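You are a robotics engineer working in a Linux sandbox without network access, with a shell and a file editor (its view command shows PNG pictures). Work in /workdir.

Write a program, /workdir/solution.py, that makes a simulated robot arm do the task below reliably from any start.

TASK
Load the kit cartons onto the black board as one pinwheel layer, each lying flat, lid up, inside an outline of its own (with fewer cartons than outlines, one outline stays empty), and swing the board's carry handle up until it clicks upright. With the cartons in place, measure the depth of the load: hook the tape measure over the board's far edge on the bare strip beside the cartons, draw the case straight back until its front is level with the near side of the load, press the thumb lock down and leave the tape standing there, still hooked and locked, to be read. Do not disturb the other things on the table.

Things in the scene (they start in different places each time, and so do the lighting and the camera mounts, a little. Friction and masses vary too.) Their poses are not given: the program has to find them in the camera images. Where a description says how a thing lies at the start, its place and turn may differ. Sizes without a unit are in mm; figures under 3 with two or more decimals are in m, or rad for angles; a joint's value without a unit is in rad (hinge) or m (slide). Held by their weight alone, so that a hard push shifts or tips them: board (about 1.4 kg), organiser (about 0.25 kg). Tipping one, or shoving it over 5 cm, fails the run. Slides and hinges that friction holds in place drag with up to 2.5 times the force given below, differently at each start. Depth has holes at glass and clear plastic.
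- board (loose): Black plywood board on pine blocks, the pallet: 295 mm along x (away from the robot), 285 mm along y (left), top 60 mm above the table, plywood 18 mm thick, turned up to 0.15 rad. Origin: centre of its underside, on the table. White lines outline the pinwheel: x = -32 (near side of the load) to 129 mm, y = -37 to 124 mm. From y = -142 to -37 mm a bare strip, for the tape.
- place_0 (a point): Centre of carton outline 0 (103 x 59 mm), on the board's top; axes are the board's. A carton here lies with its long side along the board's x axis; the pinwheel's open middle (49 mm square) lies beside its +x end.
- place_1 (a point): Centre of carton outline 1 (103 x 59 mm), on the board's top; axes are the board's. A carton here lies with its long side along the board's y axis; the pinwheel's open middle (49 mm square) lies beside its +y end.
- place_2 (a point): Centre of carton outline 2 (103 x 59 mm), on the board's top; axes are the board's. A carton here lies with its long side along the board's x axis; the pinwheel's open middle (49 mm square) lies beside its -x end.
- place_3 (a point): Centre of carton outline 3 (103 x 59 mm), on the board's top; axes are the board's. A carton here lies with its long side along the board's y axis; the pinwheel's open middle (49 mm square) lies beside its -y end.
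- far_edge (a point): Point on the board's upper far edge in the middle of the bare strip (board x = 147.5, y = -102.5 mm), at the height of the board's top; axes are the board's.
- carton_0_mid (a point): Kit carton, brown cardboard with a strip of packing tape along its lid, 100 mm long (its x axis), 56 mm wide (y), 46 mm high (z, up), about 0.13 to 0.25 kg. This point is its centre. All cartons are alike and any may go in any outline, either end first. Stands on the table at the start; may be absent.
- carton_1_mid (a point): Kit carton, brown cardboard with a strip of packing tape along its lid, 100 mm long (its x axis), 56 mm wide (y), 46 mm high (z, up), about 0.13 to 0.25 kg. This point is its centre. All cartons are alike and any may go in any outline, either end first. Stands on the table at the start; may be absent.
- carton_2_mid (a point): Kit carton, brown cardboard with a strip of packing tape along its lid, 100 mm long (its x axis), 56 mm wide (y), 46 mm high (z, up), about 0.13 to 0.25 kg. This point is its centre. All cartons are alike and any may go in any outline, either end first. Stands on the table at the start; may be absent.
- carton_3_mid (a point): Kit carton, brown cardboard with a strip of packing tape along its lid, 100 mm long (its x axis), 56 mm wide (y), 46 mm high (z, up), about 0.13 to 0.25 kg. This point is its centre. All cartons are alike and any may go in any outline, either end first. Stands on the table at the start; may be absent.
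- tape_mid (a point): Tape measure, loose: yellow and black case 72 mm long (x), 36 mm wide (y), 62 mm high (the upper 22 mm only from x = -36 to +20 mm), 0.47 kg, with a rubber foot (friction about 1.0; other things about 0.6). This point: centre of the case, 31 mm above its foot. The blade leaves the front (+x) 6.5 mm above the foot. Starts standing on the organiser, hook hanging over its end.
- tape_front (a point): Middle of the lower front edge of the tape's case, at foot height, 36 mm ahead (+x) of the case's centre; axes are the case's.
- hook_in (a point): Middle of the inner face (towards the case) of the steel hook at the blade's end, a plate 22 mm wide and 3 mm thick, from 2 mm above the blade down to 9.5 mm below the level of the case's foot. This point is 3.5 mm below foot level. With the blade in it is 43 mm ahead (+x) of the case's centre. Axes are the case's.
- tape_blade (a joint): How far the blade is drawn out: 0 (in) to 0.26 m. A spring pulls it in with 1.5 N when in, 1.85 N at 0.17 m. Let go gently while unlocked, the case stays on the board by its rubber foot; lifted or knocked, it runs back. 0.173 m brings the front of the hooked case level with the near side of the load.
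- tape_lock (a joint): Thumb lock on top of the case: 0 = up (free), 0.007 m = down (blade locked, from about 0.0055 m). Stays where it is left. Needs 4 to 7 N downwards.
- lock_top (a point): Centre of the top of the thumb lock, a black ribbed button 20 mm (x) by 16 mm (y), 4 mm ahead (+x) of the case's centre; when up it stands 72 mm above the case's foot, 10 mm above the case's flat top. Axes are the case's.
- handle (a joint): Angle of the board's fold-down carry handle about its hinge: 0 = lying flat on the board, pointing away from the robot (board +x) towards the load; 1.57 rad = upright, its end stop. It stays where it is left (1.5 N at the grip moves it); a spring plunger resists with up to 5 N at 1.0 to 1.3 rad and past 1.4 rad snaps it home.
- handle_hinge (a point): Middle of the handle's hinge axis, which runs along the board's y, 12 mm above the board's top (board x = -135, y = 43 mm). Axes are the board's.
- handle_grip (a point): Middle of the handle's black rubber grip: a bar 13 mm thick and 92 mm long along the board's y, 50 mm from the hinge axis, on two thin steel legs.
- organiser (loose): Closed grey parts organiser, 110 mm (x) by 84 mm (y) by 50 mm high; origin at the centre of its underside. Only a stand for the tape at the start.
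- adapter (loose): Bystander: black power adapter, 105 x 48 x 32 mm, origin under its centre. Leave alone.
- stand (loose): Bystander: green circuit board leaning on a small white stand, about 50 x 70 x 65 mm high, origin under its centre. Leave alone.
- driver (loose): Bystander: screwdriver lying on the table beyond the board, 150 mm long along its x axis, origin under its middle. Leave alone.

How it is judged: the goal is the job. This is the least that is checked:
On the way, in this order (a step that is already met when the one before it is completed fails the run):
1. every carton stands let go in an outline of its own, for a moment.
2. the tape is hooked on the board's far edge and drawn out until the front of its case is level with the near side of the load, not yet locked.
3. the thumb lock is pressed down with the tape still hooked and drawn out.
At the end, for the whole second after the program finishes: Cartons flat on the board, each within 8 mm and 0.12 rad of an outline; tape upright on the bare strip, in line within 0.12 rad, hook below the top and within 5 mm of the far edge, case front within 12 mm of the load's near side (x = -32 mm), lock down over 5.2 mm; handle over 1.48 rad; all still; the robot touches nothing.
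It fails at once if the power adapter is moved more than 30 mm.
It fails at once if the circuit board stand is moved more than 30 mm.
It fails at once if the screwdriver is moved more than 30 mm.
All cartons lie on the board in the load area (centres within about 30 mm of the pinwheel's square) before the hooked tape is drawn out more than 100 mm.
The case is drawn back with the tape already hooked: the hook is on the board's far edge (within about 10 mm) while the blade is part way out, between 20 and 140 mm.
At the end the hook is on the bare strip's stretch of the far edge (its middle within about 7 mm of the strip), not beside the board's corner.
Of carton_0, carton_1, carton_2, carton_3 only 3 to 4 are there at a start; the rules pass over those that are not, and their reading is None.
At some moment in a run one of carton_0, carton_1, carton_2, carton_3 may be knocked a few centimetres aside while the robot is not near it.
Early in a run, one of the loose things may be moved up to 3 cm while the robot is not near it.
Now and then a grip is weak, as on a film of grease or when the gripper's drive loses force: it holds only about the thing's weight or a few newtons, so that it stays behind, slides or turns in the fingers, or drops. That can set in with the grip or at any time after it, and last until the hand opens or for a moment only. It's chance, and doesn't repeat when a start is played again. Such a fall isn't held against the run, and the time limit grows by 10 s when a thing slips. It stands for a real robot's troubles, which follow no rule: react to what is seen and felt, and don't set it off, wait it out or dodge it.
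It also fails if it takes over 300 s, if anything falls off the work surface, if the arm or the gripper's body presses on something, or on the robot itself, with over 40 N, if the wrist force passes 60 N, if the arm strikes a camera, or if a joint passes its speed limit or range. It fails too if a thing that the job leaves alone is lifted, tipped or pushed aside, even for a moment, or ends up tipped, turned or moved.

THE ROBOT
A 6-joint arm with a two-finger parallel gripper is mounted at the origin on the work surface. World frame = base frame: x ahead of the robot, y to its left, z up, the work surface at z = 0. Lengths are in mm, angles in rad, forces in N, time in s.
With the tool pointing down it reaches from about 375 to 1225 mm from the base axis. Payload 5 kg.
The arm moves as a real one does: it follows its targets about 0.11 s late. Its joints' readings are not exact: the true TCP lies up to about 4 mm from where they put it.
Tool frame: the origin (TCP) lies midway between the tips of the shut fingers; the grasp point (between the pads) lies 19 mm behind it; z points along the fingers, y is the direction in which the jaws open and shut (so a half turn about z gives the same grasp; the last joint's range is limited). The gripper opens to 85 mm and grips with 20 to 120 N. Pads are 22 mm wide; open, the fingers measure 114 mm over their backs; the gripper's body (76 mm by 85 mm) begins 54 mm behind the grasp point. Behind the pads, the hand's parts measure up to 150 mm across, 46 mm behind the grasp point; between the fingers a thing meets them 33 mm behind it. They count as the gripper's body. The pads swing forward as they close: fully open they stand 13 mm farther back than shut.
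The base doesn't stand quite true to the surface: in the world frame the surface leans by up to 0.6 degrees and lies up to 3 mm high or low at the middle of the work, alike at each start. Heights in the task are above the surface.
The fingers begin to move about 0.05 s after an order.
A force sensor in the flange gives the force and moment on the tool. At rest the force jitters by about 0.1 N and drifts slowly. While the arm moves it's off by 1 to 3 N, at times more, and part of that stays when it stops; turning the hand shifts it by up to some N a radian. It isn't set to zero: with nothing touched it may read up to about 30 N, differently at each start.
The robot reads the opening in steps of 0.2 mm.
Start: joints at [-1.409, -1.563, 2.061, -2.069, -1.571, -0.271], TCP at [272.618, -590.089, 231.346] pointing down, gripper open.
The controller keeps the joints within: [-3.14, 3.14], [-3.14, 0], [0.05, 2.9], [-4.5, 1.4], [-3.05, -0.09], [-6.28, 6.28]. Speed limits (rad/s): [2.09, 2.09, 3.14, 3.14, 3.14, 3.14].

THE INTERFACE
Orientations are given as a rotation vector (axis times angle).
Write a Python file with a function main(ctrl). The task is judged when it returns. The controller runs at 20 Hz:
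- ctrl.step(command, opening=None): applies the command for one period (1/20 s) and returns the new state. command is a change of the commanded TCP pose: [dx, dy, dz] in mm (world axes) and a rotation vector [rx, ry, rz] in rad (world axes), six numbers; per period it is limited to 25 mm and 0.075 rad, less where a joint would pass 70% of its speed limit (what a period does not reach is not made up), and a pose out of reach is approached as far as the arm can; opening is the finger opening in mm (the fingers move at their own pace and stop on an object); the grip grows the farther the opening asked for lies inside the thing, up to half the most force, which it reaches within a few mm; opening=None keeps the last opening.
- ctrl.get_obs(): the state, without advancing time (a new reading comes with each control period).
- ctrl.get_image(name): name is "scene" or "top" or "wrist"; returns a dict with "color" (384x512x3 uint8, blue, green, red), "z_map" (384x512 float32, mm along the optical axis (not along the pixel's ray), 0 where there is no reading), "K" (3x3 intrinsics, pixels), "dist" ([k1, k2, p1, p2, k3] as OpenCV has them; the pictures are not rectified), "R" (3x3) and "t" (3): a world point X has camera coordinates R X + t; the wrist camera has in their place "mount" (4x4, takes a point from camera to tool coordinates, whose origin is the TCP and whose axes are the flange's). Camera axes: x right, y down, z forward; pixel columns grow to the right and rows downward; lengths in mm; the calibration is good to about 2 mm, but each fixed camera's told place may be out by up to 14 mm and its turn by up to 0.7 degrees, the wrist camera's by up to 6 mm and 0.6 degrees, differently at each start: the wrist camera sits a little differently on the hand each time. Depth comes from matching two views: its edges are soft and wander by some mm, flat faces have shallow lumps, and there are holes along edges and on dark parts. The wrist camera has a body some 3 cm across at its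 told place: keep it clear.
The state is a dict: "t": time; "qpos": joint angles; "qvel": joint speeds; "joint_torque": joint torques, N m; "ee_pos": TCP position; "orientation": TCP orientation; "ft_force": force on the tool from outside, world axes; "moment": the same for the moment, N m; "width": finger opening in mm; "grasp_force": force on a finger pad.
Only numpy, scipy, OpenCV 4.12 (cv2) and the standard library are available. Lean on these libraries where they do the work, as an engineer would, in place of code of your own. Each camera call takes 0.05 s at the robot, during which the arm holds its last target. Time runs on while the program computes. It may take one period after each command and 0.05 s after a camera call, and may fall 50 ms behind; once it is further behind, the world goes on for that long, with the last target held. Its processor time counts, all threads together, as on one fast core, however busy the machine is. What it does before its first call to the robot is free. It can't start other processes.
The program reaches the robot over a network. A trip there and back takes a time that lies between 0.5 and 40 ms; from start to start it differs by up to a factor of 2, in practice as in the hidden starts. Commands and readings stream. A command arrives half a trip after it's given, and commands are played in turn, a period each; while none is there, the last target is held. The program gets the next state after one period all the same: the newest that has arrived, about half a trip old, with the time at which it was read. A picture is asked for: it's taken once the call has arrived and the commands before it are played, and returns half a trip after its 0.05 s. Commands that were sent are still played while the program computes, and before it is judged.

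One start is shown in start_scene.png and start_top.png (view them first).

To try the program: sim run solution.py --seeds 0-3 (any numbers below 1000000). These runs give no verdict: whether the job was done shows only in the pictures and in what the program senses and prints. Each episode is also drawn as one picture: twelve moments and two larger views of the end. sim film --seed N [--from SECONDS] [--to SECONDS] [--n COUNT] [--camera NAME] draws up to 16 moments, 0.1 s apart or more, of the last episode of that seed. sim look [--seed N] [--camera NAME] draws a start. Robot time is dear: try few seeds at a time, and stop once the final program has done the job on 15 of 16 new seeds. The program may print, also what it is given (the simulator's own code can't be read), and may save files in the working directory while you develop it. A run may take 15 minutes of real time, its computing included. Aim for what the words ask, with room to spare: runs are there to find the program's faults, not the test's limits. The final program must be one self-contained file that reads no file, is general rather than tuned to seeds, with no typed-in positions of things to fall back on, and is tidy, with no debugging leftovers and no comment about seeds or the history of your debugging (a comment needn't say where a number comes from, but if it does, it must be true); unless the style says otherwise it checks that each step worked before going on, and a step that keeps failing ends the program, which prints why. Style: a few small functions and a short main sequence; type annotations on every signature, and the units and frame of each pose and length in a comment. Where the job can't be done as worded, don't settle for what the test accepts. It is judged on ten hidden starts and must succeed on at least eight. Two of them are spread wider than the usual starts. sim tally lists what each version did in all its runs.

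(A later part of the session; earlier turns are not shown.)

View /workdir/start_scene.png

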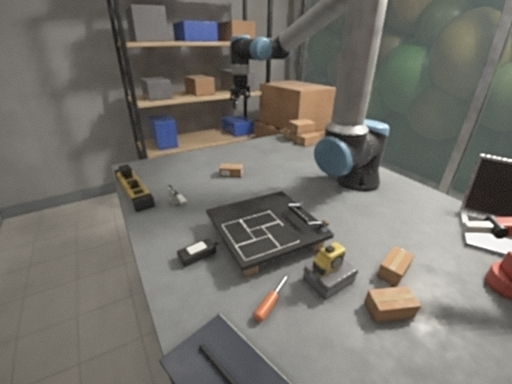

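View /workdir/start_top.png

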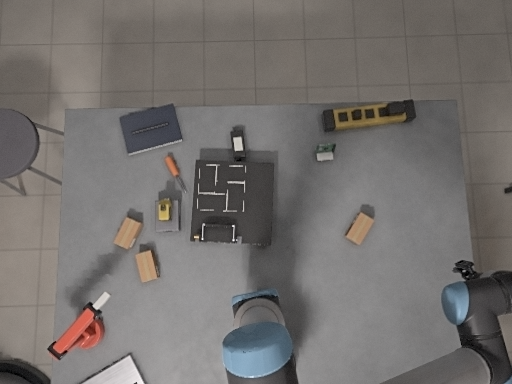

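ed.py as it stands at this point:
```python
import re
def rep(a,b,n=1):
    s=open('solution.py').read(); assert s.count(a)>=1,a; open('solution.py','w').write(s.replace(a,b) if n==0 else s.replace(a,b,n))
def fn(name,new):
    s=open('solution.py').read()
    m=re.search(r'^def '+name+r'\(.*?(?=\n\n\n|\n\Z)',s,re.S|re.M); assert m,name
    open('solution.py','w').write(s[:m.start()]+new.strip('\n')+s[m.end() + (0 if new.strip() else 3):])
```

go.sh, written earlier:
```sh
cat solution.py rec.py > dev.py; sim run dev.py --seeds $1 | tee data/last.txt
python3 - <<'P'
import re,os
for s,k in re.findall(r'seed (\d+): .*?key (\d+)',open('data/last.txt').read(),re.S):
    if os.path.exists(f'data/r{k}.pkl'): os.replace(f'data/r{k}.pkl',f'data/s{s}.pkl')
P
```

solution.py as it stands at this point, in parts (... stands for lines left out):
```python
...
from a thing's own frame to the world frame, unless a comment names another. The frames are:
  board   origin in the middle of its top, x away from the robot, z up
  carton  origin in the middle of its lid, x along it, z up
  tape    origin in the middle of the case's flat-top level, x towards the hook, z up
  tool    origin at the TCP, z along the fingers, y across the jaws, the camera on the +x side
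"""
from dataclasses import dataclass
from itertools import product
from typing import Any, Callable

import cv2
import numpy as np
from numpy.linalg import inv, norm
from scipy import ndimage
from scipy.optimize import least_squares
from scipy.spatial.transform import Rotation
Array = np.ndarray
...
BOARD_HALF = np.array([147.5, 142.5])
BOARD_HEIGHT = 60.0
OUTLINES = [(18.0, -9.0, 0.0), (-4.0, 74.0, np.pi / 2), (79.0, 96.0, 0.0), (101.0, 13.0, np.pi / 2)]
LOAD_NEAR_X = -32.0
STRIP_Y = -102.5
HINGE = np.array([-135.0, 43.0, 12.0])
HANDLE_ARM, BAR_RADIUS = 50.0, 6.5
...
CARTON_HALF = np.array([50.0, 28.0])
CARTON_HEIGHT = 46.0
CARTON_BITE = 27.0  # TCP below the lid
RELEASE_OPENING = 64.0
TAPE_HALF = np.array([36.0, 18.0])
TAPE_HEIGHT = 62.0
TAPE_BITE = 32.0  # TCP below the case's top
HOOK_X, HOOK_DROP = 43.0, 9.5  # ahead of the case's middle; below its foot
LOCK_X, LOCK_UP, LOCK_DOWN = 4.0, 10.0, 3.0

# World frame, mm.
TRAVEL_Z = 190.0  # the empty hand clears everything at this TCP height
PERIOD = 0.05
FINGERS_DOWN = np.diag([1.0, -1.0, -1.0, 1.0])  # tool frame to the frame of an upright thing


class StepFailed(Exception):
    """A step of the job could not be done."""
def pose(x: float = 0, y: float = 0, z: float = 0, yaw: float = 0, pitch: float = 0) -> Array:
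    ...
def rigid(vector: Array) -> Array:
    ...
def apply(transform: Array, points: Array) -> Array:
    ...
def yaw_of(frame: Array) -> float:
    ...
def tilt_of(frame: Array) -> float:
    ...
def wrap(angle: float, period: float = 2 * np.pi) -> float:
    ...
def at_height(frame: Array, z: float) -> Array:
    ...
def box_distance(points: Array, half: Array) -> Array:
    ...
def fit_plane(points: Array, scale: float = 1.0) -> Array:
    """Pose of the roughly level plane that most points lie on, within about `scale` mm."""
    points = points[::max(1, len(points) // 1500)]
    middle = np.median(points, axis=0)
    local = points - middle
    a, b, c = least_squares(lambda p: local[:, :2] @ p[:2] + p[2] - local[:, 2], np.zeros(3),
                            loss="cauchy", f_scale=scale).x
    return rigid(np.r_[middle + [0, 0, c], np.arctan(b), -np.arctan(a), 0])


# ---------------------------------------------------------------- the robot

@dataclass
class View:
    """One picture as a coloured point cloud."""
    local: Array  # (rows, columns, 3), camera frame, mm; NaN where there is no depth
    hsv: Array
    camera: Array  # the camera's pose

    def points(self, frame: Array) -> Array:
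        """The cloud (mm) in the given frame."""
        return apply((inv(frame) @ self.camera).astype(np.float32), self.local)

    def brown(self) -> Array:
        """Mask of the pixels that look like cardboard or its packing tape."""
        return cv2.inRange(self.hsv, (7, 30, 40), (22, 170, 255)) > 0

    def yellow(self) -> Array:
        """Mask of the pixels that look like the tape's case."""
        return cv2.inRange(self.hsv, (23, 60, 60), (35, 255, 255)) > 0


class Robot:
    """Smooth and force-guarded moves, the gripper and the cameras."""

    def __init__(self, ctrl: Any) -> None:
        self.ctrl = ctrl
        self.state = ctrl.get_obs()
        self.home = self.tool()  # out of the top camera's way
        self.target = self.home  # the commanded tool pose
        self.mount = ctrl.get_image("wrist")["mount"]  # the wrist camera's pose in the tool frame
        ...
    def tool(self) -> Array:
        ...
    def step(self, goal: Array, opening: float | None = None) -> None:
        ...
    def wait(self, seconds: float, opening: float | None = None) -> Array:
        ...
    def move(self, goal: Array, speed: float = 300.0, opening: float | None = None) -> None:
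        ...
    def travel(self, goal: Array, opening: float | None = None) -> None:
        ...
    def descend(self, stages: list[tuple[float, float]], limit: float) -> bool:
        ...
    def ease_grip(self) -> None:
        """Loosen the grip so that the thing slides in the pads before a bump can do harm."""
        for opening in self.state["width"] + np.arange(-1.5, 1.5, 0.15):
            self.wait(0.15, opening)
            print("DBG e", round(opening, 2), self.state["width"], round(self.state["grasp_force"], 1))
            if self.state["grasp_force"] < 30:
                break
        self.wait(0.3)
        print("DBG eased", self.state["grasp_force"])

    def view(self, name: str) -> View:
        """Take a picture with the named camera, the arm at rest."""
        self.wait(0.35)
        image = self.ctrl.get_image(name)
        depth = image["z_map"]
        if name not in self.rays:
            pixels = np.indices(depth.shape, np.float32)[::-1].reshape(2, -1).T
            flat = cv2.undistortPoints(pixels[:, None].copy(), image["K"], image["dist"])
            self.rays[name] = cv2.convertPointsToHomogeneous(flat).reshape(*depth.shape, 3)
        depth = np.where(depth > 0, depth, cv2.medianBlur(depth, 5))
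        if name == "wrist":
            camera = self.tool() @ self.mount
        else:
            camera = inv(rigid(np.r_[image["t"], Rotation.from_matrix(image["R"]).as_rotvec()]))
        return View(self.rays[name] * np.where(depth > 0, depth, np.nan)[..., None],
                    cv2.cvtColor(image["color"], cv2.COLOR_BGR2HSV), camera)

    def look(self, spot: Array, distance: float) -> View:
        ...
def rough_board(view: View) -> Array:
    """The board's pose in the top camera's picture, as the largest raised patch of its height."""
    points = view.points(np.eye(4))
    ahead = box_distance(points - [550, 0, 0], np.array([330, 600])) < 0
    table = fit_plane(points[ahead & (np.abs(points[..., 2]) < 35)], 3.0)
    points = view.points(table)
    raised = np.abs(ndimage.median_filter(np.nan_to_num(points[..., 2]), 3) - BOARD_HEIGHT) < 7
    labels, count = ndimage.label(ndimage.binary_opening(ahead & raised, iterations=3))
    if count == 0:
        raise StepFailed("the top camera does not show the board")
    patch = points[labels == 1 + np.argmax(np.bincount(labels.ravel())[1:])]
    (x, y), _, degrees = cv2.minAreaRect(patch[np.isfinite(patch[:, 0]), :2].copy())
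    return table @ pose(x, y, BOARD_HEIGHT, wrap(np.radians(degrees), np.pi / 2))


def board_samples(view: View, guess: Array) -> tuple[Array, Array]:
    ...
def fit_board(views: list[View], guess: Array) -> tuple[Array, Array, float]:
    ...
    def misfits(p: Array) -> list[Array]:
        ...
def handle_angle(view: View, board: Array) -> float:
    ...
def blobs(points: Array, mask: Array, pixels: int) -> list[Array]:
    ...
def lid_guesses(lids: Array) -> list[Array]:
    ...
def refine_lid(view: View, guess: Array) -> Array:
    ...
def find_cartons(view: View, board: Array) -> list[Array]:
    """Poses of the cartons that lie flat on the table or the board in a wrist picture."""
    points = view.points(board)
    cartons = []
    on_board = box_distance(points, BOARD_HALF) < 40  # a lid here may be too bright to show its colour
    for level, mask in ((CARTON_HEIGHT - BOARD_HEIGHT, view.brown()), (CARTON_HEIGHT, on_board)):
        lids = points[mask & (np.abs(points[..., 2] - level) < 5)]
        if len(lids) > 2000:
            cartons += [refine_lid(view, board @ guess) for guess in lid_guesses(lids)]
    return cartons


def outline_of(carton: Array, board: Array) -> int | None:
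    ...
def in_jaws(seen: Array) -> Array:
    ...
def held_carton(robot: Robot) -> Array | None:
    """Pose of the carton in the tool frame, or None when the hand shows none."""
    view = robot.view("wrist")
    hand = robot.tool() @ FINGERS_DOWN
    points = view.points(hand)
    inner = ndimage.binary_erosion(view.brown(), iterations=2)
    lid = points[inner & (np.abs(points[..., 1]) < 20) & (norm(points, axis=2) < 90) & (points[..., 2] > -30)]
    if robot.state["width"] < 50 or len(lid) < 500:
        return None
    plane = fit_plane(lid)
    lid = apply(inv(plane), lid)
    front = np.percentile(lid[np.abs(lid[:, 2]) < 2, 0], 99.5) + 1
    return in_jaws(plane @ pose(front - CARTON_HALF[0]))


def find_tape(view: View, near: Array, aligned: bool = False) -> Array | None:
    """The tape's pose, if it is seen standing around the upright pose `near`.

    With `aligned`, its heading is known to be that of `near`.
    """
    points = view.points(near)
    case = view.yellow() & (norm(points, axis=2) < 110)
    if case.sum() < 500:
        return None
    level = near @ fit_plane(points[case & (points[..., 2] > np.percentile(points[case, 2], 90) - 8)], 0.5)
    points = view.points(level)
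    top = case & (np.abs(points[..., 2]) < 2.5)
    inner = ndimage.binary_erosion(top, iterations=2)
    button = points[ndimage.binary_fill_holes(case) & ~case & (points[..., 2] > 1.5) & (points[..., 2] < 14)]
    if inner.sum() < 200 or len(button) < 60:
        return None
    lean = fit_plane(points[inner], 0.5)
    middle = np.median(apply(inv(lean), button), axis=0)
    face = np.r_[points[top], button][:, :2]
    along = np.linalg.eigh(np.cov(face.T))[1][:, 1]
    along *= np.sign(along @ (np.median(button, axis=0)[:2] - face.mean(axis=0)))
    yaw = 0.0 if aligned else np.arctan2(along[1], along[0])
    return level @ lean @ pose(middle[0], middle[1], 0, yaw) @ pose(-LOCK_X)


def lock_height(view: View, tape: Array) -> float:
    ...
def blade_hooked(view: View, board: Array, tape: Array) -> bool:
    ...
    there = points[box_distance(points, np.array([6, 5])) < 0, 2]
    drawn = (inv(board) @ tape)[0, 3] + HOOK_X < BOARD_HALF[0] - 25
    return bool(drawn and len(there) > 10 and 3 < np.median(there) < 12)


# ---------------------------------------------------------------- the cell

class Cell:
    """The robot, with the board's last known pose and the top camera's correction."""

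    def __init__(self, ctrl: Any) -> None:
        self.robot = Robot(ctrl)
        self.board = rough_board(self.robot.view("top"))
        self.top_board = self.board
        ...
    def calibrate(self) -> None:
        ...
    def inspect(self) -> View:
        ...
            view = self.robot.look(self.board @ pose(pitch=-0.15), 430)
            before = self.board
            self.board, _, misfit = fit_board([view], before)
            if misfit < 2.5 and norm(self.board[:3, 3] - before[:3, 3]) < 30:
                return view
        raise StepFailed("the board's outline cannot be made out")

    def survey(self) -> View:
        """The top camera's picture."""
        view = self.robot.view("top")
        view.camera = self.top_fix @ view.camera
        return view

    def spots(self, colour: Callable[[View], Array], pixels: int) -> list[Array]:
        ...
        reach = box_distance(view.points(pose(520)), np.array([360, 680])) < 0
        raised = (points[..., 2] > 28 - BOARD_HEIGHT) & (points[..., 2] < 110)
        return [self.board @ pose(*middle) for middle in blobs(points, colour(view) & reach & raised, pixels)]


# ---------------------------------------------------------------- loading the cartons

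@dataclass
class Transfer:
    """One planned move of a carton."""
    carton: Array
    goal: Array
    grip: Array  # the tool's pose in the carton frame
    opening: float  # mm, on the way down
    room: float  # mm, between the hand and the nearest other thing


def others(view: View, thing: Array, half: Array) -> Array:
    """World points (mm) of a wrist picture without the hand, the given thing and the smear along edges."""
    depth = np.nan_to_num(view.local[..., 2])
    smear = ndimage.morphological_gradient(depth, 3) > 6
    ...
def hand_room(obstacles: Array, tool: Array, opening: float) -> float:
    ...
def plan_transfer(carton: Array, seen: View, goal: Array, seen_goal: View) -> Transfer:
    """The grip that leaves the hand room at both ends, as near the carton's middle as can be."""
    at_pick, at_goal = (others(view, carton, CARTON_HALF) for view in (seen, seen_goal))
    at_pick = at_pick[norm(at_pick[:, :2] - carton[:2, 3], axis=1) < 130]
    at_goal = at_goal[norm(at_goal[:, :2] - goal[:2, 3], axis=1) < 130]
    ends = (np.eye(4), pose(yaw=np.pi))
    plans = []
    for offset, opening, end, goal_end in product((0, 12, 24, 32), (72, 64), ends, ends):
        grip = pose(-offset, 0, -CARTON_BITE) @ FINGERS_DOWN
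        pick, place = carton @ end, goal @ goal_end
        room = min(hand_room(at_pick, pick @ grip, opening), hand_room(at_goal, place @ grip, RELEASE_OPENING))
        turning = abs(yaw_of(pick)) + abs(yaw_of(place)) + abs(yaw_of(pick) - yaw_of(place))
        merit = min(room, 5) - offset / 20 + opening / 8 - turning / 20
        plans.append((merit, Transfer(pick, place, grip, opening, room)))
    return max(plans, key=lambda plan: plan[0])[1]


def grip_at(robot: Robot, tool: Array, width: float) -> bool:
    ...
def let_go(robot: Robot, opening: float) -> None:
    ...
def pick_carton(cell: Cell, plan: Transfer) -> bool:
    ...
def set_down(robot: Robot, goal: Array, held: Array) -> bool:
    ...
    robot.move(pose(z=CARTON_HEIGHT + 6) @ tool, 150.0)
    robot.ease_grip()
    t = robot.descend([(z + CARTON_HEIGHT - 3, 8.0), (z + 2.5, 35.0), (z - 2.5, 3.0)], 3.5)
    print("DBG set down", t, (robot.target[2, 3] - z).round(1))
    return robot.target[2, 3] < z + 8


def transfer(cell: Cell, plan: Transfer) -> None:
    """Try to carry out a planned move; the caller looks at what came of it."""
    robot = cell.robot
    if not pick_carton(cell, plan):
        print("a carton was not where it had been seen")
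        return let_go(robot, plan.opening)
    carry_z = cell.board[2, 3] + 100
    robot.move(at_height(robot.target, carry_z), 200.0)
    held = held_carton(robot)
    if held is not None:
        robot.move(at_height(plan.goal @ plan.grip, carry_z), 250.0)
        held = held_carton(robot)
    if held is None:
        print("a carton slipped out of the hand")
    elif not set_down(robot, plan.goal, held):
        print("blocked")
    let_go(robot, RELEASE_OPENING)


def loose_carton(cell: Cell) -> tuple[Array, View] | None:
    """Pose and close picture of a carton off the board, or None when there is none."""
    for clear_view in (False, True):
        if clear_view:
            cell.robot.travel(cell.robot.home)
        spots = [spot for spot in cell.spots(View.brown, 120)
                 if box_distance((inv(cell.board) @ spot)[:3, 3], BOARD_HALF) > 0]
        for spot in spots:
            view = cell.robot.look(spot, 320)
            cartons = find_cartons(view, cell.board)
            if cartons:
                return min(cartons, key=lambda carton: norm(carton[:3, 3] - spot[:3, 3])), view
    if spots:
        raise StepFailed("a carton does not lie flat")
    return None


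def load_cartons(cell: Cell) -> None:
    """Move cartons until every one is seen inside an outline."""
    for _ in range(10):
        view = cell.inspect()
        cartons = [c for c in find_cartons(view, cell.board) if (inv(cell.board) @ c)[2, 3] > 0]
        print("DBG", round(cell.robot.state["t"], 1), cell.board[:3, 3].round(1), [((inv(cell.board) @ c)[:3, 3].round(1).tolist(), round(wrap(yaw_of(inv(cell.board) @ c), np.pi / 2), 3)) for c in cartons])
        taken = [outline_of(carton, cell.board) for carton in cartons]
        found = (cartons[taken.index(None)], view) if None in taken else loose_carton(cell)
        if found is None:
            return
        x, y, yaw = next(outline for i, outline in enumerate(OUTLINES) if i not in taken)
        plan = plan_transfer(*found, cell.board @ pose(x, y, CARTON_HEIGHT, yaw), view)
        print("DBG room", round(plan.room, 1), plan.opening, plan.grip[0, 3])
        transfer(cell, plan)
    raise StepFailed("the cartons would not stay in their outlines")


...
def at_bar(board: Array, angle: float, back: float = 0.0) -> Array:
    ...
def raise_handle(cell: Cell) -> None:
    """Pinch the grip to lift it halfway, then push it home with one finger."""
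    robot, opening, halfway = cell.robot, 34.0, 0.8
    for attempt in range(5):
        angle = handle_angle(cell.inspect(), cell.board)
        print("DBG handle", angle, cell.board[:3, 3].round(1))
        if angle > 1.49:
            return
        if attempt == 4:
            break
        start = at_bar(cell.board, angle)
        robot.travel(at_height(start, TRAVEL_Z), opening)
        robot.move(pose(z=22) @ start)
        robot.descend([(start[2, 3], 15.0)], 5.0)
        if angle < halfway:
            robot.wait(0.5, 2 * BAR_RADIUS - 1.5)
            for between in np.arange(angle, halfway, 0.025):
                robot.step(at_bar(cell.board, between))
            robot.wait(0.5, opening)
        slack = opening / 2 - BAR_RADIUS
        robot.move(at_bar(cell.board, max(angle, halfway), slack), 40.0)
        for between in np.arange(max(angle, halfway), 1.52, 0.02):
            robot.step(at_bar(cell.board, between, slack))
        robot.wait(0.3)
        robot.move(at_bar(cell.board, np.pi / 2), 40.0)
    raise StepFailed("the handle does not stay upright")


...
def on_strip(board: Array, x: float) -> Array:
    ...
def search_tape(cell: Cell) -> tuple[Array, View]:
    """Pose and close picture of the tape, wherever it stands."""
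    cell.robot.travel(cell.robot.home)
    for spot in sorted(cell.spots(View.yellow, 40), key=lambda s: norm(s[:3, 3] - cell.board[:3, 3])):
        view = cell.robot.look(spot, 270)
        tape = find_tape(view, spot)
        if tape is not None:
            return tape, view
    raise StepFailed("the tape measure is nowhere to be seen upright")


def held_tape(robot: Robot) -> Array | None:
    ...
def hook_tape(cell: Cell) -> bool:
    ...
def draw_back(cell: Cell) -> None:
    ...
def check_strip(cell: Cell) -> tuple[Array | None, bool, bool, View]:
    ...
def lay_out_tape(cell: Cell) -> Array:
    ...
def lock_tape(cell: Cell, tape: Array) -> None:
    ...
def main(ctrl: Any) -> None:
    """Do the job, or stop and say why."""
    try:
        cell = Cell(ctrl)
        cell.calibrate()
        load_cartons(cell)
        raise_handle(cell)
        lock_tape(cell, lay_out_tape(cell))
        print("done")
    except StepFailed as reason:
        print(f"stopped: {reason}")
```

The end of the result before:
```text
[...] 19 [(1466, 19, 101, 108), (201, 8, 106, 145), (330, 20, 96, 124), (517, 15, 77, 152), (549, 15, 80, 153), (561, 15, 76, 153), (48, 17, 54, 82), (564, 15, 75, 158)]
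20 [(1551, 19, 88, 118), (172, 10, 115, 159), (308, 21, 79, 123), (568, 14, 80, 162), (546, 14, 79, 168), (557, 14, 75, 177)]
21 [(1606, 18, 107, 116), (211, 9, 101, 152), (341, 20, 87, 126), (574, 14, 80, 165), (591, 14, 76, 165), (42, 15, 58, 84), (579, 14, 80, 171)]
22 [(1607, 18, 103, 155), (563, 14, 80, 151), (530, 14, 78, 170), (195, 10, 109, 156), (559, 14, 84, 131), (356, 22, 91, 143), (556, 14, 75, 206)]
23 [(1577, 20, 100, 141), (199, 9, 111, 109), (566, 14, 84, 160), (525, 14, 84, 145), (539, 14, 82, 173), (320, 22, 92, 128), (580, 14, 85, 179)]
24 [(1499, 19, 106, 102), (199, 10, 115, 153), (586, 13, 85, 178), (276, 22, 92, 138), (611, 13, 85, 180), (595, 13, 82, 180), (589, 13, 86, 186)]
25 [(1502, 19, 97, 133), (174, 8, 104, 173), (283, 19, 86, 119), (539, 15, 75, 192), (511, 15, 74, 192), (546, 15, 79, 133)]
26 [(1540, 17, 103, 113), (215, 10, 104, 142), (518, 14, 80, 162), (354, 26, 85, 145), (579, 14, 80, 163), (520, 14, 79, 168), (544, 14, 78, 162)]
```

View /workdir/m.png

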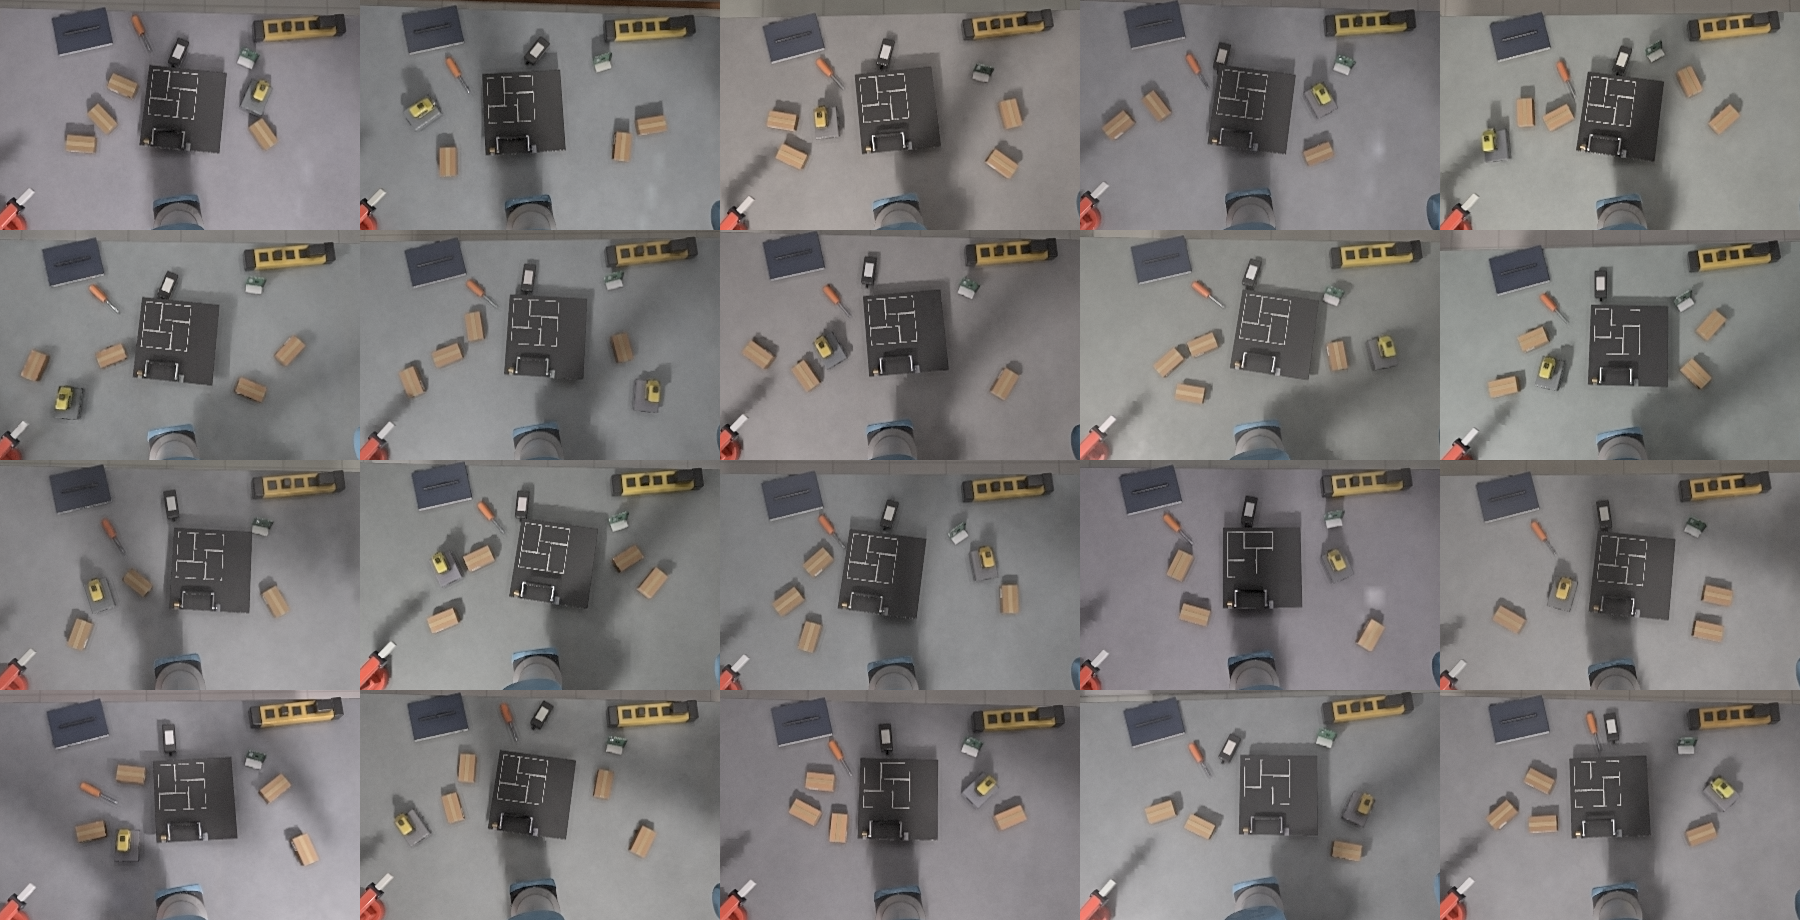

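```bash
cd /workdir; cat > e.py <<'E'
from ed import *
def between(a,b,new):
    s=open('solution.py').read();i=s.index(a);j=s.index(b,i);rep(s[i:j],new)
between('    def brown(','\n\nclass Robot','''    def warm(self, saturation: int) -> Array:
        """Mask of the brown to yellow pixels with at least this saturation (of 255)."""
        return cv2.inRange(self.hsv, (7, saturation, 40), (36, 255, 255)) > 0
''')
between('        for opening in self.state["width"] +','\n    def view','''        opening = self.state["width"]
        for _ in range(3):
            self.wait(0.2, opening)
            opening += np.clip((self.state["grasp_force"] - 25) / 50, -0.6, 0.6)  # the pads give 1 mm per 50 N
        print("DBG eased", self.state["grasp_force"])
''')
fn('blobs','')
rep('view.brown()','view.warm(30)',0);rep('view.yellow()','view.warm(65)',0)
rep('(norm(points, axis=2) < 110)','(norm(points, axis=2) < 100) & (np.abs(points[..., 2]) < 35)')
rep(', Callable','')
between('    def survey(','\n\n# ---','''    def patches(self) -> list[Patch]:
        """The raised brown or yellow things in the work area, as the top camera has them."""
        view = self.robot.view("top")
        view.camera = self.top_fix @ view.camera
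        points = view.points(self.board)
        raised = (points[..., 2] > 30 - BOARD_HEIGHT) & (points[..., 2] < 110)
        labels, count = ndimage.label(ndimage.binary_opening(view.warm(40) & raised))
        found = []
        for mask in (labels == i + 1 for i in range(count)):
            spot = self.board @ pose(*np.median(points[mask], axis=0))
            area = mask.sum() * (np.median(view.local[mask, 2]) * view.pixel) ** 2
            if area > 900 and box_distance(spot[:2, 3] - WORK_MIDDLE, WORK_HALF) < 0:
                found.append(Patch(spot, area, np.median(view.hsv[mask, 0])))
        print("DBG patches", [((inv(self.board) @ p.spot)[:3, 3].round().tolist(), round(p.area), p.hue.item()) for p in found])
        return found
''')
rep('''class Cell:''','''@dataclass
class Patch:
    """A patch of colour in the top camera's picture."""
    spot: Array  # pose of its middle, with the board's axes
    area: float  # mm^2
    hue: float  # of 180


class Cell:''')
rep('''    camera: Array  # the camera's pose
''','''    camera: Array  # the camera's pose
    pixel: float  # rad
''')
rep('COLOR_BGR2HSV), camera)','COLOR_BGR2HSV), camera, 1 / image["K"][0, 0])')
rep('TRAVEL_Z = ','WORK_MIDDLE, WORK_HALF = np.array([490.0, 0.0]), np.array([320.0, 680.0])\nTRAVEL_Z = ')
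rep('PERIOD = ','YELLOW_HUE = 17.5  # of 180; cardboard is below it, the tape above\nPERIOD = ')
rep('box_distance(points - [550, 0, 0], np.array([330, 600]))','box_distance(points[..., :2] - WORK_MIDDLE, WORK_HALF)')
fn('loose_carton','''
def count_cartons(cell: Cell) -> int:
    """How many cartons stand on the table, from their lids' area in the top camera's picture."""
    lids = [patch for patch in cell.patches() if patch.hue < YELLOW_HUE and patch.spot[2, 3] < cell.board[2, 3]]
    return min(len(OUTLINES), sum(round(lid.area / (4 * CARTON_HALF.prod())) for lid in lids))


def loose_cartons(cell: Cell) -> Iterator[tuple[Array, View]]:
    """Pose and close picture of one carton off the board after another."""
    for arm_aside in (False, True):
        if arm_aside:
            cell.robot.travel(cell.robot.home)
        for patch in cell.patches():
            if patch.hue < YELLOW_HUE and box_distance((inv(cell.board) @ patch.spot)[:3, 3], BOARD_HALF) > 0:
                view = cell.robot.look(patch.spot, 320)
                for carton in find_cartons(view, cell.board):
                    if norm(carton[:3, 3] - patch.spot[:3, 3]) < 70:
                        yield carton, view
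''')
rep('import Any','import Any, Iterator');rep('import product','import chain, product')
fn('load_cartons','''
def next_transfer(cell: Cell, view: View, cartons: list[Array]) -> Transfer:
    """The first move found that takes a carton to a free outline with room for the hand."""
    taken = [outline_of(carton, cell.board) for carton in cartons]
    goals = [cell.board @ pose(x, y, CARTON_HEIGHT, yaw) for i, (x, y, yaw) in enumerate(OUTLINES) if i not in taken]
    astray = [(carton, view) for carton, outline in zip(cartons, taken) if outline is None]
    for carton, seen in chain(astray, loose_cartons(cell)):
        for goal in goals:
            plan = plan_transfer(carton, seen, goal, view)
            print("DBG room", round(plan.room, 1), plan.opening, plan.grip[0, 3])
            if plan.room > 0.5:
                return plan
    raise StepFailed("no carton lies flat with room for the fingers beside it and a free outline")


def load_cartons(cell: Cell, count: int) -> None:
    """Move cartons until all `count` of them are seen inside outlines."""
    for _ in range(count + 6):
        view = cell.inspect()
        cartons = [c for c in find_cartons(view, cell.board) if c[2, 3] > cell.board[2, 3] + 20]
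        print("DBG", cell.board[:3, 3].round(1), [((inv(cell.board) @ c)[:3, 3].round(1).tolist(), round(wrap(yaw_of(inv(cell.board) @ c), np.pi / 2), 3)) for c in cartons])
        if len({outline_of(carton, cell.board) for carton in cartons} - {None}) >= count:
            return
        transfer(cell, next_transfer(cell, view, cartons))
    raise StepFailed("the cartons would not stay in their outlines")
''')
rep('''    ends = (np.eye(4)''','''    free = np.sum((box_distance(apply(inv(goal), at_goal), CARTON_HALF) < -1) & (at_goal[:, 2] > goal[2, 3] - 36)) < 8
    ends = (np.eye(4)''')
rep('Transfer(pick, place, grip, opening, room)','Transfer(pick, place, grip, opening, room if free else 0.0)')
rep('''        cell.calibrate()
        load_cartons(cell)''','''        count = count_cartons(cell)
        cell.calibrate()
        load_cartons(cell, count)''')
between('    for spot in sorted(cell.spots','    raise StepFailed("the tape m','''    for patch in sorted(cell.patches(), key=lambda patch: -patch.hue)[:2]:
        view = cell.robot.look(patch.spot, 270)
        tape = find_tape(view, patch.spot)
        if tape is not None:
            print("DBG tape", (inv(cell.board) @ tape)[:3, 3].round(1), round(yaw_of(tape), 2), round(tilt_of(tape), 3))
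            return tape, view
''')
fn('transfer','''
def transfer(cell: Cell, plan: Transfer) -> None:
    """Try to carry out a planned move; the caller looks at what came of it."""
    robot = cell.robot
    if not pick_carton(cell, plan):
        print("a carton was not where it had been seen")
        return let_go(robot, plan.opening)
    carry_z = cell.board[2, 3] + 100
    for above in (plan.carton, plan.goal):
        robot.move(at_height(above @ plan.grip, carry_z), 250.0)
        held = held_carton(robot)
        if held is None:
            print("a carton slipped out of the hand")
            return let_go(robot, RELEASE_OPENING)
        if not grip_kept(held, plan.grip):
            print("a carton shifted in the hand")
            break
    else:
        if set_down(robot, plan.goal, held):
            return let_go(robot, RELEASE_OPENING)
        print("something is in a carton's way")
    put_back(robot, plan, held, carry_z)
''')
rep('def transfer(','''def grip_kept(held: Array, grip: Array) -> bool:
    """Whether a thing still sits in the hand nearly as it was gripped."""
    shift = held @ grip
    return bool(tilt_of(shift) < 0.12 and abs(shift[0, 3]) < 4 and abs(shift[2, 3]) < 12)


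def put_back(robot: Robot, plan: Transfer, held: Array, carry_z: float) -> None:
    """Return a badly held carton to where it was taken from, leaning the hand to level it."""
    robot.move(at_height(robot.target, carry_z + 45), 150.0)
    turned = held @ plan.grip
    pitch = np.arctan2(turned[0, 2], turned[2, 2])
    resting = plan.carton @ pose(pitch=np.sign(pitch) * max(0, abs(pitch) - 0.5))
    corners = apply(resting, np.array(list(product((-50, 50), (0,), (0, -CARTON_HEIGHT)))))
    tool = pose(z=plan.carton[2, 3] - CARTON_HEIGHT - corners[:, 2].min()) @ resting @ inv(held)
    robot.move(at_height(tool, carry_z + 45), 200.0)
    robot.move(pose(z=15) @ tool, 150.0)
    robot.ease_grip()
    robot.descend([(tool[2, 3] - 6, 7.0)], 3.5)
    let_go(robot, plan.opening)


def transfer(''')
rep('''        angle = handle_angle(cell.inspect(), cell.board)
''','''        angle = handle_angle(robot.look(cell.board @ pose(*HINGE + [20, 0, 30], 0, -0.2), 300), cell.board)
''')
E
python3 e.py; bash go.sh 2-4
```

```text
seed 2: ran (168.87 s, 3.88 s of it while the program computed)
  peaks (forces smoothed over 0.04 s; joint_speed as a share of its limit): {'wrist_N': 21.68, 'joint_speed': 0.43}
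  printed:
    0 key 4924
    1 DBG patches [([27.0, 265.0, -15.0], 5049, 15.0), ([34.0, -246.0, 41.0], 3882, 21.0), ([55.0, -423.0, -15.0], 5621, 15.0), ([-80.0, 291.0, -16.0], 5421, 15.0), ([-214.0, 230.0, -16.0], 5503, 15.0)]
    11 DBG cal [544.2  57.8  62.2] [-0.4 -4.8 -1.2] 1.2264885956990497
    14 DBG [544.5  57.9  62.3] []
    14 DBG patches [([27.0, 267.0, -14.0], 5154, 15.0), ([35.0, -247.0, 44.0], 3949, 21.0), ([55.0, -422.0, -15.0], 5598, 15.0), ([-80.0, 290.0, -15.0], 5416, 15.0), ([-216.0, 230.0, -17.0], 5431, 15.0)]
    16 DBG room 15.9 72 0.0
    19 DBG recheck [ 0.7  0.6 -0. ] 0.003
    24 DBG held [ 0.4  0.3 26.6] [-0.     0.001  0.   ]
    26 DBG held [ 0.5  0.2 26.6] [ 0.001 -0.001  0.   ]
    27 DBG eased 22.223248779773712
    30 DBG set down True 0.0
    33 DBG [544.3  58.2  62.3] [([17.0, -9.7, 46.1], 0.003)]
    34 DBG patches [([34.0, -247.0, 44.0], 3897, 21.0), ([55.0, -422.0, -16.0], 5869, 15.0), ([-78.0, 290.0, -15.0], 5641, 14.0), ([-213.0, 230.0, -16.0], 5085, 15.0)]
    36 DBG room 31.6 72 0.0
    39 DBG recheck [1.4 0.4 0. ] -0.006
    44 DBG held [ 0.4  0.3 26.6] [0.003 0.004 0.   ]
    47 DBG held [ 0.5  0.3 26.6] [0.004 0.001 0.   ]
    48 DBG eased 22.288801074028015
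    52 DBG set down True 0.3
    56 DBG [544.6  57.9  62.2] [([17.0, -9.4, 46.2], 0.001), ([-4.8, 72.4, 46.2], 0.006)]
    57 DBG patches [([-9.0, 100.0, 44.0], 3681, 14.0), ([34.0, -248.0, 42.0], 3928, 21.0), ([-81.0, 290.0, -16.0], 5579, 14.0), ([-215.0, 229.0, -16.0], 5388, 15.0)]
    58 DBG room 35.7 72 0.0
    61 DBG recheck [ 0.8  0.7 -0.1] -0.001
    65 DBG held [ 0.4  0.3 26.6] [ 0.003 -0.002  0.   ]
    67 DBG held [ 0.4  0.6 26.6] [0.002 0.    0.   ]
    68 DBG eased 22.355602383613586
    72 DBG set down True 0.4
    75 DBG [544.7  58.   62.3] [([16.7, -9.3, 46.2], 0.008), ([78.0, 94.1, 46.4], 0.012), ([-5.2, 72.4, 46.2], 0.003)]
    76 DBG patches [([53.0, 96.0, 44.0], 10272, 14.0), ([34.0, -246.0, 41.0], 3719, 21.0), ([-239.0, 250.0, -16.0], 5676, 15.0)]
    78 DBG room 8.2 72 -24.0
    80 DBG recheck [ 0.7  0.5 -0.1] -0.002
    85 DBG held [24.4 -0.  26.4] [ 0.001 -0.002  0.   ]
    88 DBG held [24.4 -0.1 26.4] [-0.001 -0.003  0.   ]
    89 DBG eased 22.474558353424072
    92 DBG set down True 0.2
    96 DBG [544.6  57.6  62.1] [([16.8, -9.1, 46.4], 0.003), ([78.3, 94.2, 46.7], 0.006), ([100.3, 13.2, 46.6], -0.007), ([-4.7, 72.6, 46.4], -0.01)]
    98 DBG handle 0.32000000000000006 [544.6  57.6  62.1]
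    111 DBG handle 1.5000000000000002 [544.6  57.6  62.1]
    114 DBG patches [([45.0, 48.0, 43.0], 29296, 14.0), ([34.0, -247.0, 44.0], 3920, 21.0)]
    116 DBG tape [  37.1 -249.6   51. ] 0.26 0.012
    121 DBG held [ 3.8  0.5 31.5] [0.006 0.028 0.   ]
    123 DBG held [ 3.9  0.2 31.5] [ 0.008  0.027 -0.   ]
    124 DBG eased 18.243768084794283
    127 DBG tape down True 0.2
    127 DBG held [ 3.9  0.2 31.6] [ 0.01   0.033 -0.   ]
    133 DBG tape set True 0.3
    136 DBG strip 135.7 [-0.7 -0.1  0.7] 0.026 0.013 False 10.861846923828125 [544.4  57.8  62.4]
    144 DBG strip 143.6 [-8.  -1.3  3.7] 0.057 0.093 False 10.969772338867188 [544.6  58.1  62.2]
    151 DBG strip 151.3 [-4.6 -2.1  3.8] 0.036 0.101 False 10.3507080078125 [544.4  57.6  62.3]
    159 DBG strip 159.1 [-1.5 -4.4  3.7] 0.017 0.098 False 10.122955322265625 [544.4  57.6  62.4]
    167 DBG strip 167.0 [ 1.3 -4.5  3.4] 0.044 0.101 False 9.65924072265625 [544.3  57.9  62.2]
    167 stopped: the tape could not be hooked and drawn level with the load
seed 3: ran (140.03 s, 3.79 s of it while the program computed)
  peaks (forces smoothed over 0.04 s; joint_speed as a share of its limit): {'wrist_N': 29.39, 'joint_speed': 0.4}
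  printed:
    0 key 58784
    1 DBG patches [([100.0, -223.0, -17.0], 4954, 15.0), ([41.0, 265.0, 40.0], 3605, 20.0), ([-100.0, 462.0, -15.0], 5592, 15.0), ([-99.0, 241.0, -15.0], 5468, 15.0)]
    11 DBG cal [552.9 -19.3  60.3] [-1.  -0.8  4.3] 1.327098379371159
    13 DBG [553.5 -19.2  60.3] []
    14 DBG patches [([101.0, -222.0, -17.0], 5038, 15.0), ([40.0, 266.0, 39.0], 3664, 20.0), ([-100.0, 462.0, -16.0], 5447, 15.0), ([-100.0, 239.0, -16.0], 5288, 15.0)]
    16 DBG room 9.7 72 0.0
    18 DBG recheck [0.5 0.1 0.2] 0.004
    22 DBG held [ 0.5 -0.  22.7] [0.001 0.001 0.   ]
    24 DBG held [ 0.5  0.1 22.8] [0.001 0.002 0.   ]
    25 DBG eased 25.083691477775574
    29 DBG set down True 0.5
    32 DBG [553.5 -19.   60.3] [([17.0, -9.4, 46.3], -0.003)]
    32 DBG patches [([39.0, 265.0, 36.0], 3519, 20.0), ([60.0, 11.0, 15.0], 1082, 14.0), ([-101.0, 463.0, -17.0], 5525, 15.0), ([-100.0, 240.0, -15.0], 5315, 15.0)]
    35 DBG room 30.6 72 0.0
    37 DBG recheck [0.2 0.8 0.1] 0.005
    42 a carton slipped out of the hand
    45 DBG [553.2 -19.2  60.3] [([17.2, -9.3, 46.3], -0.006)]
    46 DBG patches [([39.0, 265.0, 39.0], 3451, 20.0), ([60.0, 11.0, 14.0], 997, 15.0), ([-120.0, 516.0, -15.0], 5939, 15.0), ([-100.0, 239.0, -14.0], 5593, 15.0)]
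    49 DBG room 31.0 72 0.0
    51 DBG recheck [0.3 0.8 0.1] 0.002
    56 DBG held [ 0.3  0.1 26.7] [-0.001 -0.002  0.   ]
    59 DBG held [ 0.2  0.  26.7] [ 0.001 -0.002  0.   ]
    60 DBG eased 19.185656011104584
    64 DBG set down True 0.7
    68 DBG [553.5 -19.4  60.3] [([17.1, -8.9, 46.2], -0.006), ([-4.4, 72.8, 46.3], -0.006)]
    69 DBG patches [([40.0, 265.0, 39.0], 3508, 20.0), ([64.0, 11.0, 17.0], 1045, 14.0), ([-9.0, 94.0, 44.0], 4719, 15.0), ([-99.0, 239.0, -16.0], 5367, 15.0)]
    70 DBG room 18.5 72 0.0
    73 DBG recheck [0.4 0.8 0. ] 0.003
    78 DBG held [ 0.6 -0.  26.6] [ 0.001 -0.     0.   ]
    80 DBG held [ 0.6  0.2 26.6] [-0.001  0.     0.   ]
    81 DBG eased 19.525612592697144
    84 DBG set down True 0.9
    87 DBG [553.4 -18.9  60.4] [([17.1, -9.4, 46.2], 0.003), ([78.3, 94.3, 46.3], 0.007), ([-4.4, 72.5, 46.2], -0.003)]
    89 DBG handle 0.07000000000000002 [553.4 -18.9  60.4]
    102 DBG handle 1.5000000000000002 [553.4 -18.9  60.4]
    105 DBG patches [([21.0, 67.0, 43.0], 21467, 15.0), ([39.0, 264.0, 39.0], 3539, 20.0)]
    109 DBG tape [ 51.7 267.4  52.8] 0.66 0.011
    115 DBG held [ 3.6  0.7 31.7] [ 0.014  0.025 -0.   ]
    119 DBG held [ 3.5  0.9 31.7] [ 0.009  0.024 -0.   ]
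    120 DBG eased 23.77396658062935
    123 DBG tape down True 0.5
    123 DBG held [ 3.5  1.  31.9] [ 0.013  0.026 -0.   ]
    129 DBG tape set True 0.2
    132 DBG strip 131.9 [ 2.5  0.6 -0. ] 0.024 0.017 True 10.699462890625 [552.4 -18.8  60.2]
    136 DBG press True -4.1
    138 DBG strip 138.2 [ 2.   0.6 -0.1] 0.016 0.019 True 3.31793212890625 [552.4 -19.   60.5]
    138 done
seed 4: ran (137.28 s, 2.63 s of it while the program computed)
  peaks (forces smoothed over 0.04 s; joint_speed as a share of its limit): {'wrist_N': 26.79, 'joint_speed': 0.45}
  printed:
    0 key 147857
    1 DBG patches [([11.0, -225.0, -15.0], 5461, 15.0), ([-120.0, 335.0, -14.0], 5414, 14.0), ([-144.0, 207.0, -17.0], 5260, 15.0), ([-115.0, -346.0, 38.0], 3811, 21.0)]
    12 DBG cal [577.2  46.6  61.5] [-0.2  1.8 -2.6] 1.3915194483736797
    14 DBG [577.4  46.7  61.5] []
    15 DBG patches [([2.0, -212.0, -16.0], 5287, 15.0), ([-121.0, 337.0, -15.0], 5222, 15.0), ([-146.0, 207.0, -15.0], 5644, 15.0), ([-115.0, -345.0, 39.0], 3941, 21.0)]
    16 DBG room 6.9 72 -24.0
    18 DBG recheck [-0.2  0.1 -0.1] -0.006
    23 DBG held [24.3  0.  26.4] [0.001 0.002 0.   ]
    25 DBG held [24.3  0.1 26.5] [-0.     0.001  0.   ]
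    26 DBG eased 19.805281162261963
    29 DBG set down True 0.0
    32 DBG [577.   46.5  61.4] [([18.4, -8.9, 46.4], -0.001)]
    33 DBG patches [([-121.0, 337.0, -15.0], 5432, 15.0), ([-144.0, 207.0, -15.0], 5776, 14.0), ([-114.0, -345.0, 38.0], 3975, 21.0)]
    35 DBG room 33.0 72 0.0
    37 DBG recheck [ 0.3  0.3 -0.2] 0.009
    41 DBG held [ 0.1  0.1 26.6] [0.004 0.001 0.   ]
    44 DBG held [ 0.2 -0.2 26.6] [0.004 0.001 0.   ]
    45 DBG eased 20.043769776821136
    48 DBG set down True 0.1
    52 DBG [577.1  46.6  61.5] [([18.0, -9.1, 46.2], -0.01), ([-4.0, 73.7, 46.1], 0.011)]
    53 DBG patches [([-8.0, 110.0, 41.0], 3185, 14.0), ([-146.0, 209.0, -15.0], 5490, 15.0), ([-115.0, -345.0, 39.0], 3793, 21.0)]
    55 DBG room 6.0 72 -32.0
    59 DBG recheck [ 0.   0.6 -0.2] -0.002
    64 DBG held [32.  -0.  26.5] [-0.003  0.001  0.   ]
    67 DBG held [32.3  0.9 26.4] [-0.002  0.001  0.   ]
    68 DBG eased 19.87930566072464
    72 DBG set down True 0.1
    75 DBG [577.4  46.5  61.4] [([78.5, 94.4, 46.2], 0.001), ([17.8, -8.8, 46.4], 0.005), ([-4.3, 74.0, 46.2], 0.013)]
    77 DBG handle 0.32000000000000006 [577.4  46.5  61.4]
    89 DBG handle 1.5000000000000002 [577.4  46.5  61.4]
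    92 DBG patches [([22.0, 69.0, 42.0], 22873, 14.0), ([-116.0, -346.0, 38.0], 3872, 21.0)]
    94 DBG tape [-114.5 -347.4   51. ] 0.03 0.018
    106 DBG patches [([22.0, 68.0, 42.0], 22633, 14.0), ([-114.0, -345.0, 41.0], 4017, 21.0)]
    108 DBG tape [-115.1 -347.3   50.9] 0.02 0.018
    112 DBG held [ 3.6  0.7 31.4] [0.011 0.029 0.   ]
    116 DBG held [ 3.7  0.4 31.6] [ 0.007  0.019 -0.   ]
    117 DBG eased 17.036900147795677
    120 DBG tape down True -0.5
    120 DBG held [ 3.6  0.3 31.7] [ 0.005  0.026 -0.   ]
    126 DBG tape set True 0.6
    129 DBG strip 128.6 [-1.  -0.2 -0.1] 0.025 0.007 True 10.9573974609375 [577.5  46.8  61.5]
    133 DBG press True -5.5
    136 DBG strip 135.5 [-0.1  0.  -0.3] 0.021 0.013 True 3.502227783203125 [577.4  46.6  61.4]
    136 done
seed 2 drawn, picture: /workdir/pics/film_9_2.png
seed 3 drawn, picture: /workdir/pics/film_9_3.png
seed 4 drawn, picture: /workdir/pics/film_9_4.png
3 run
```

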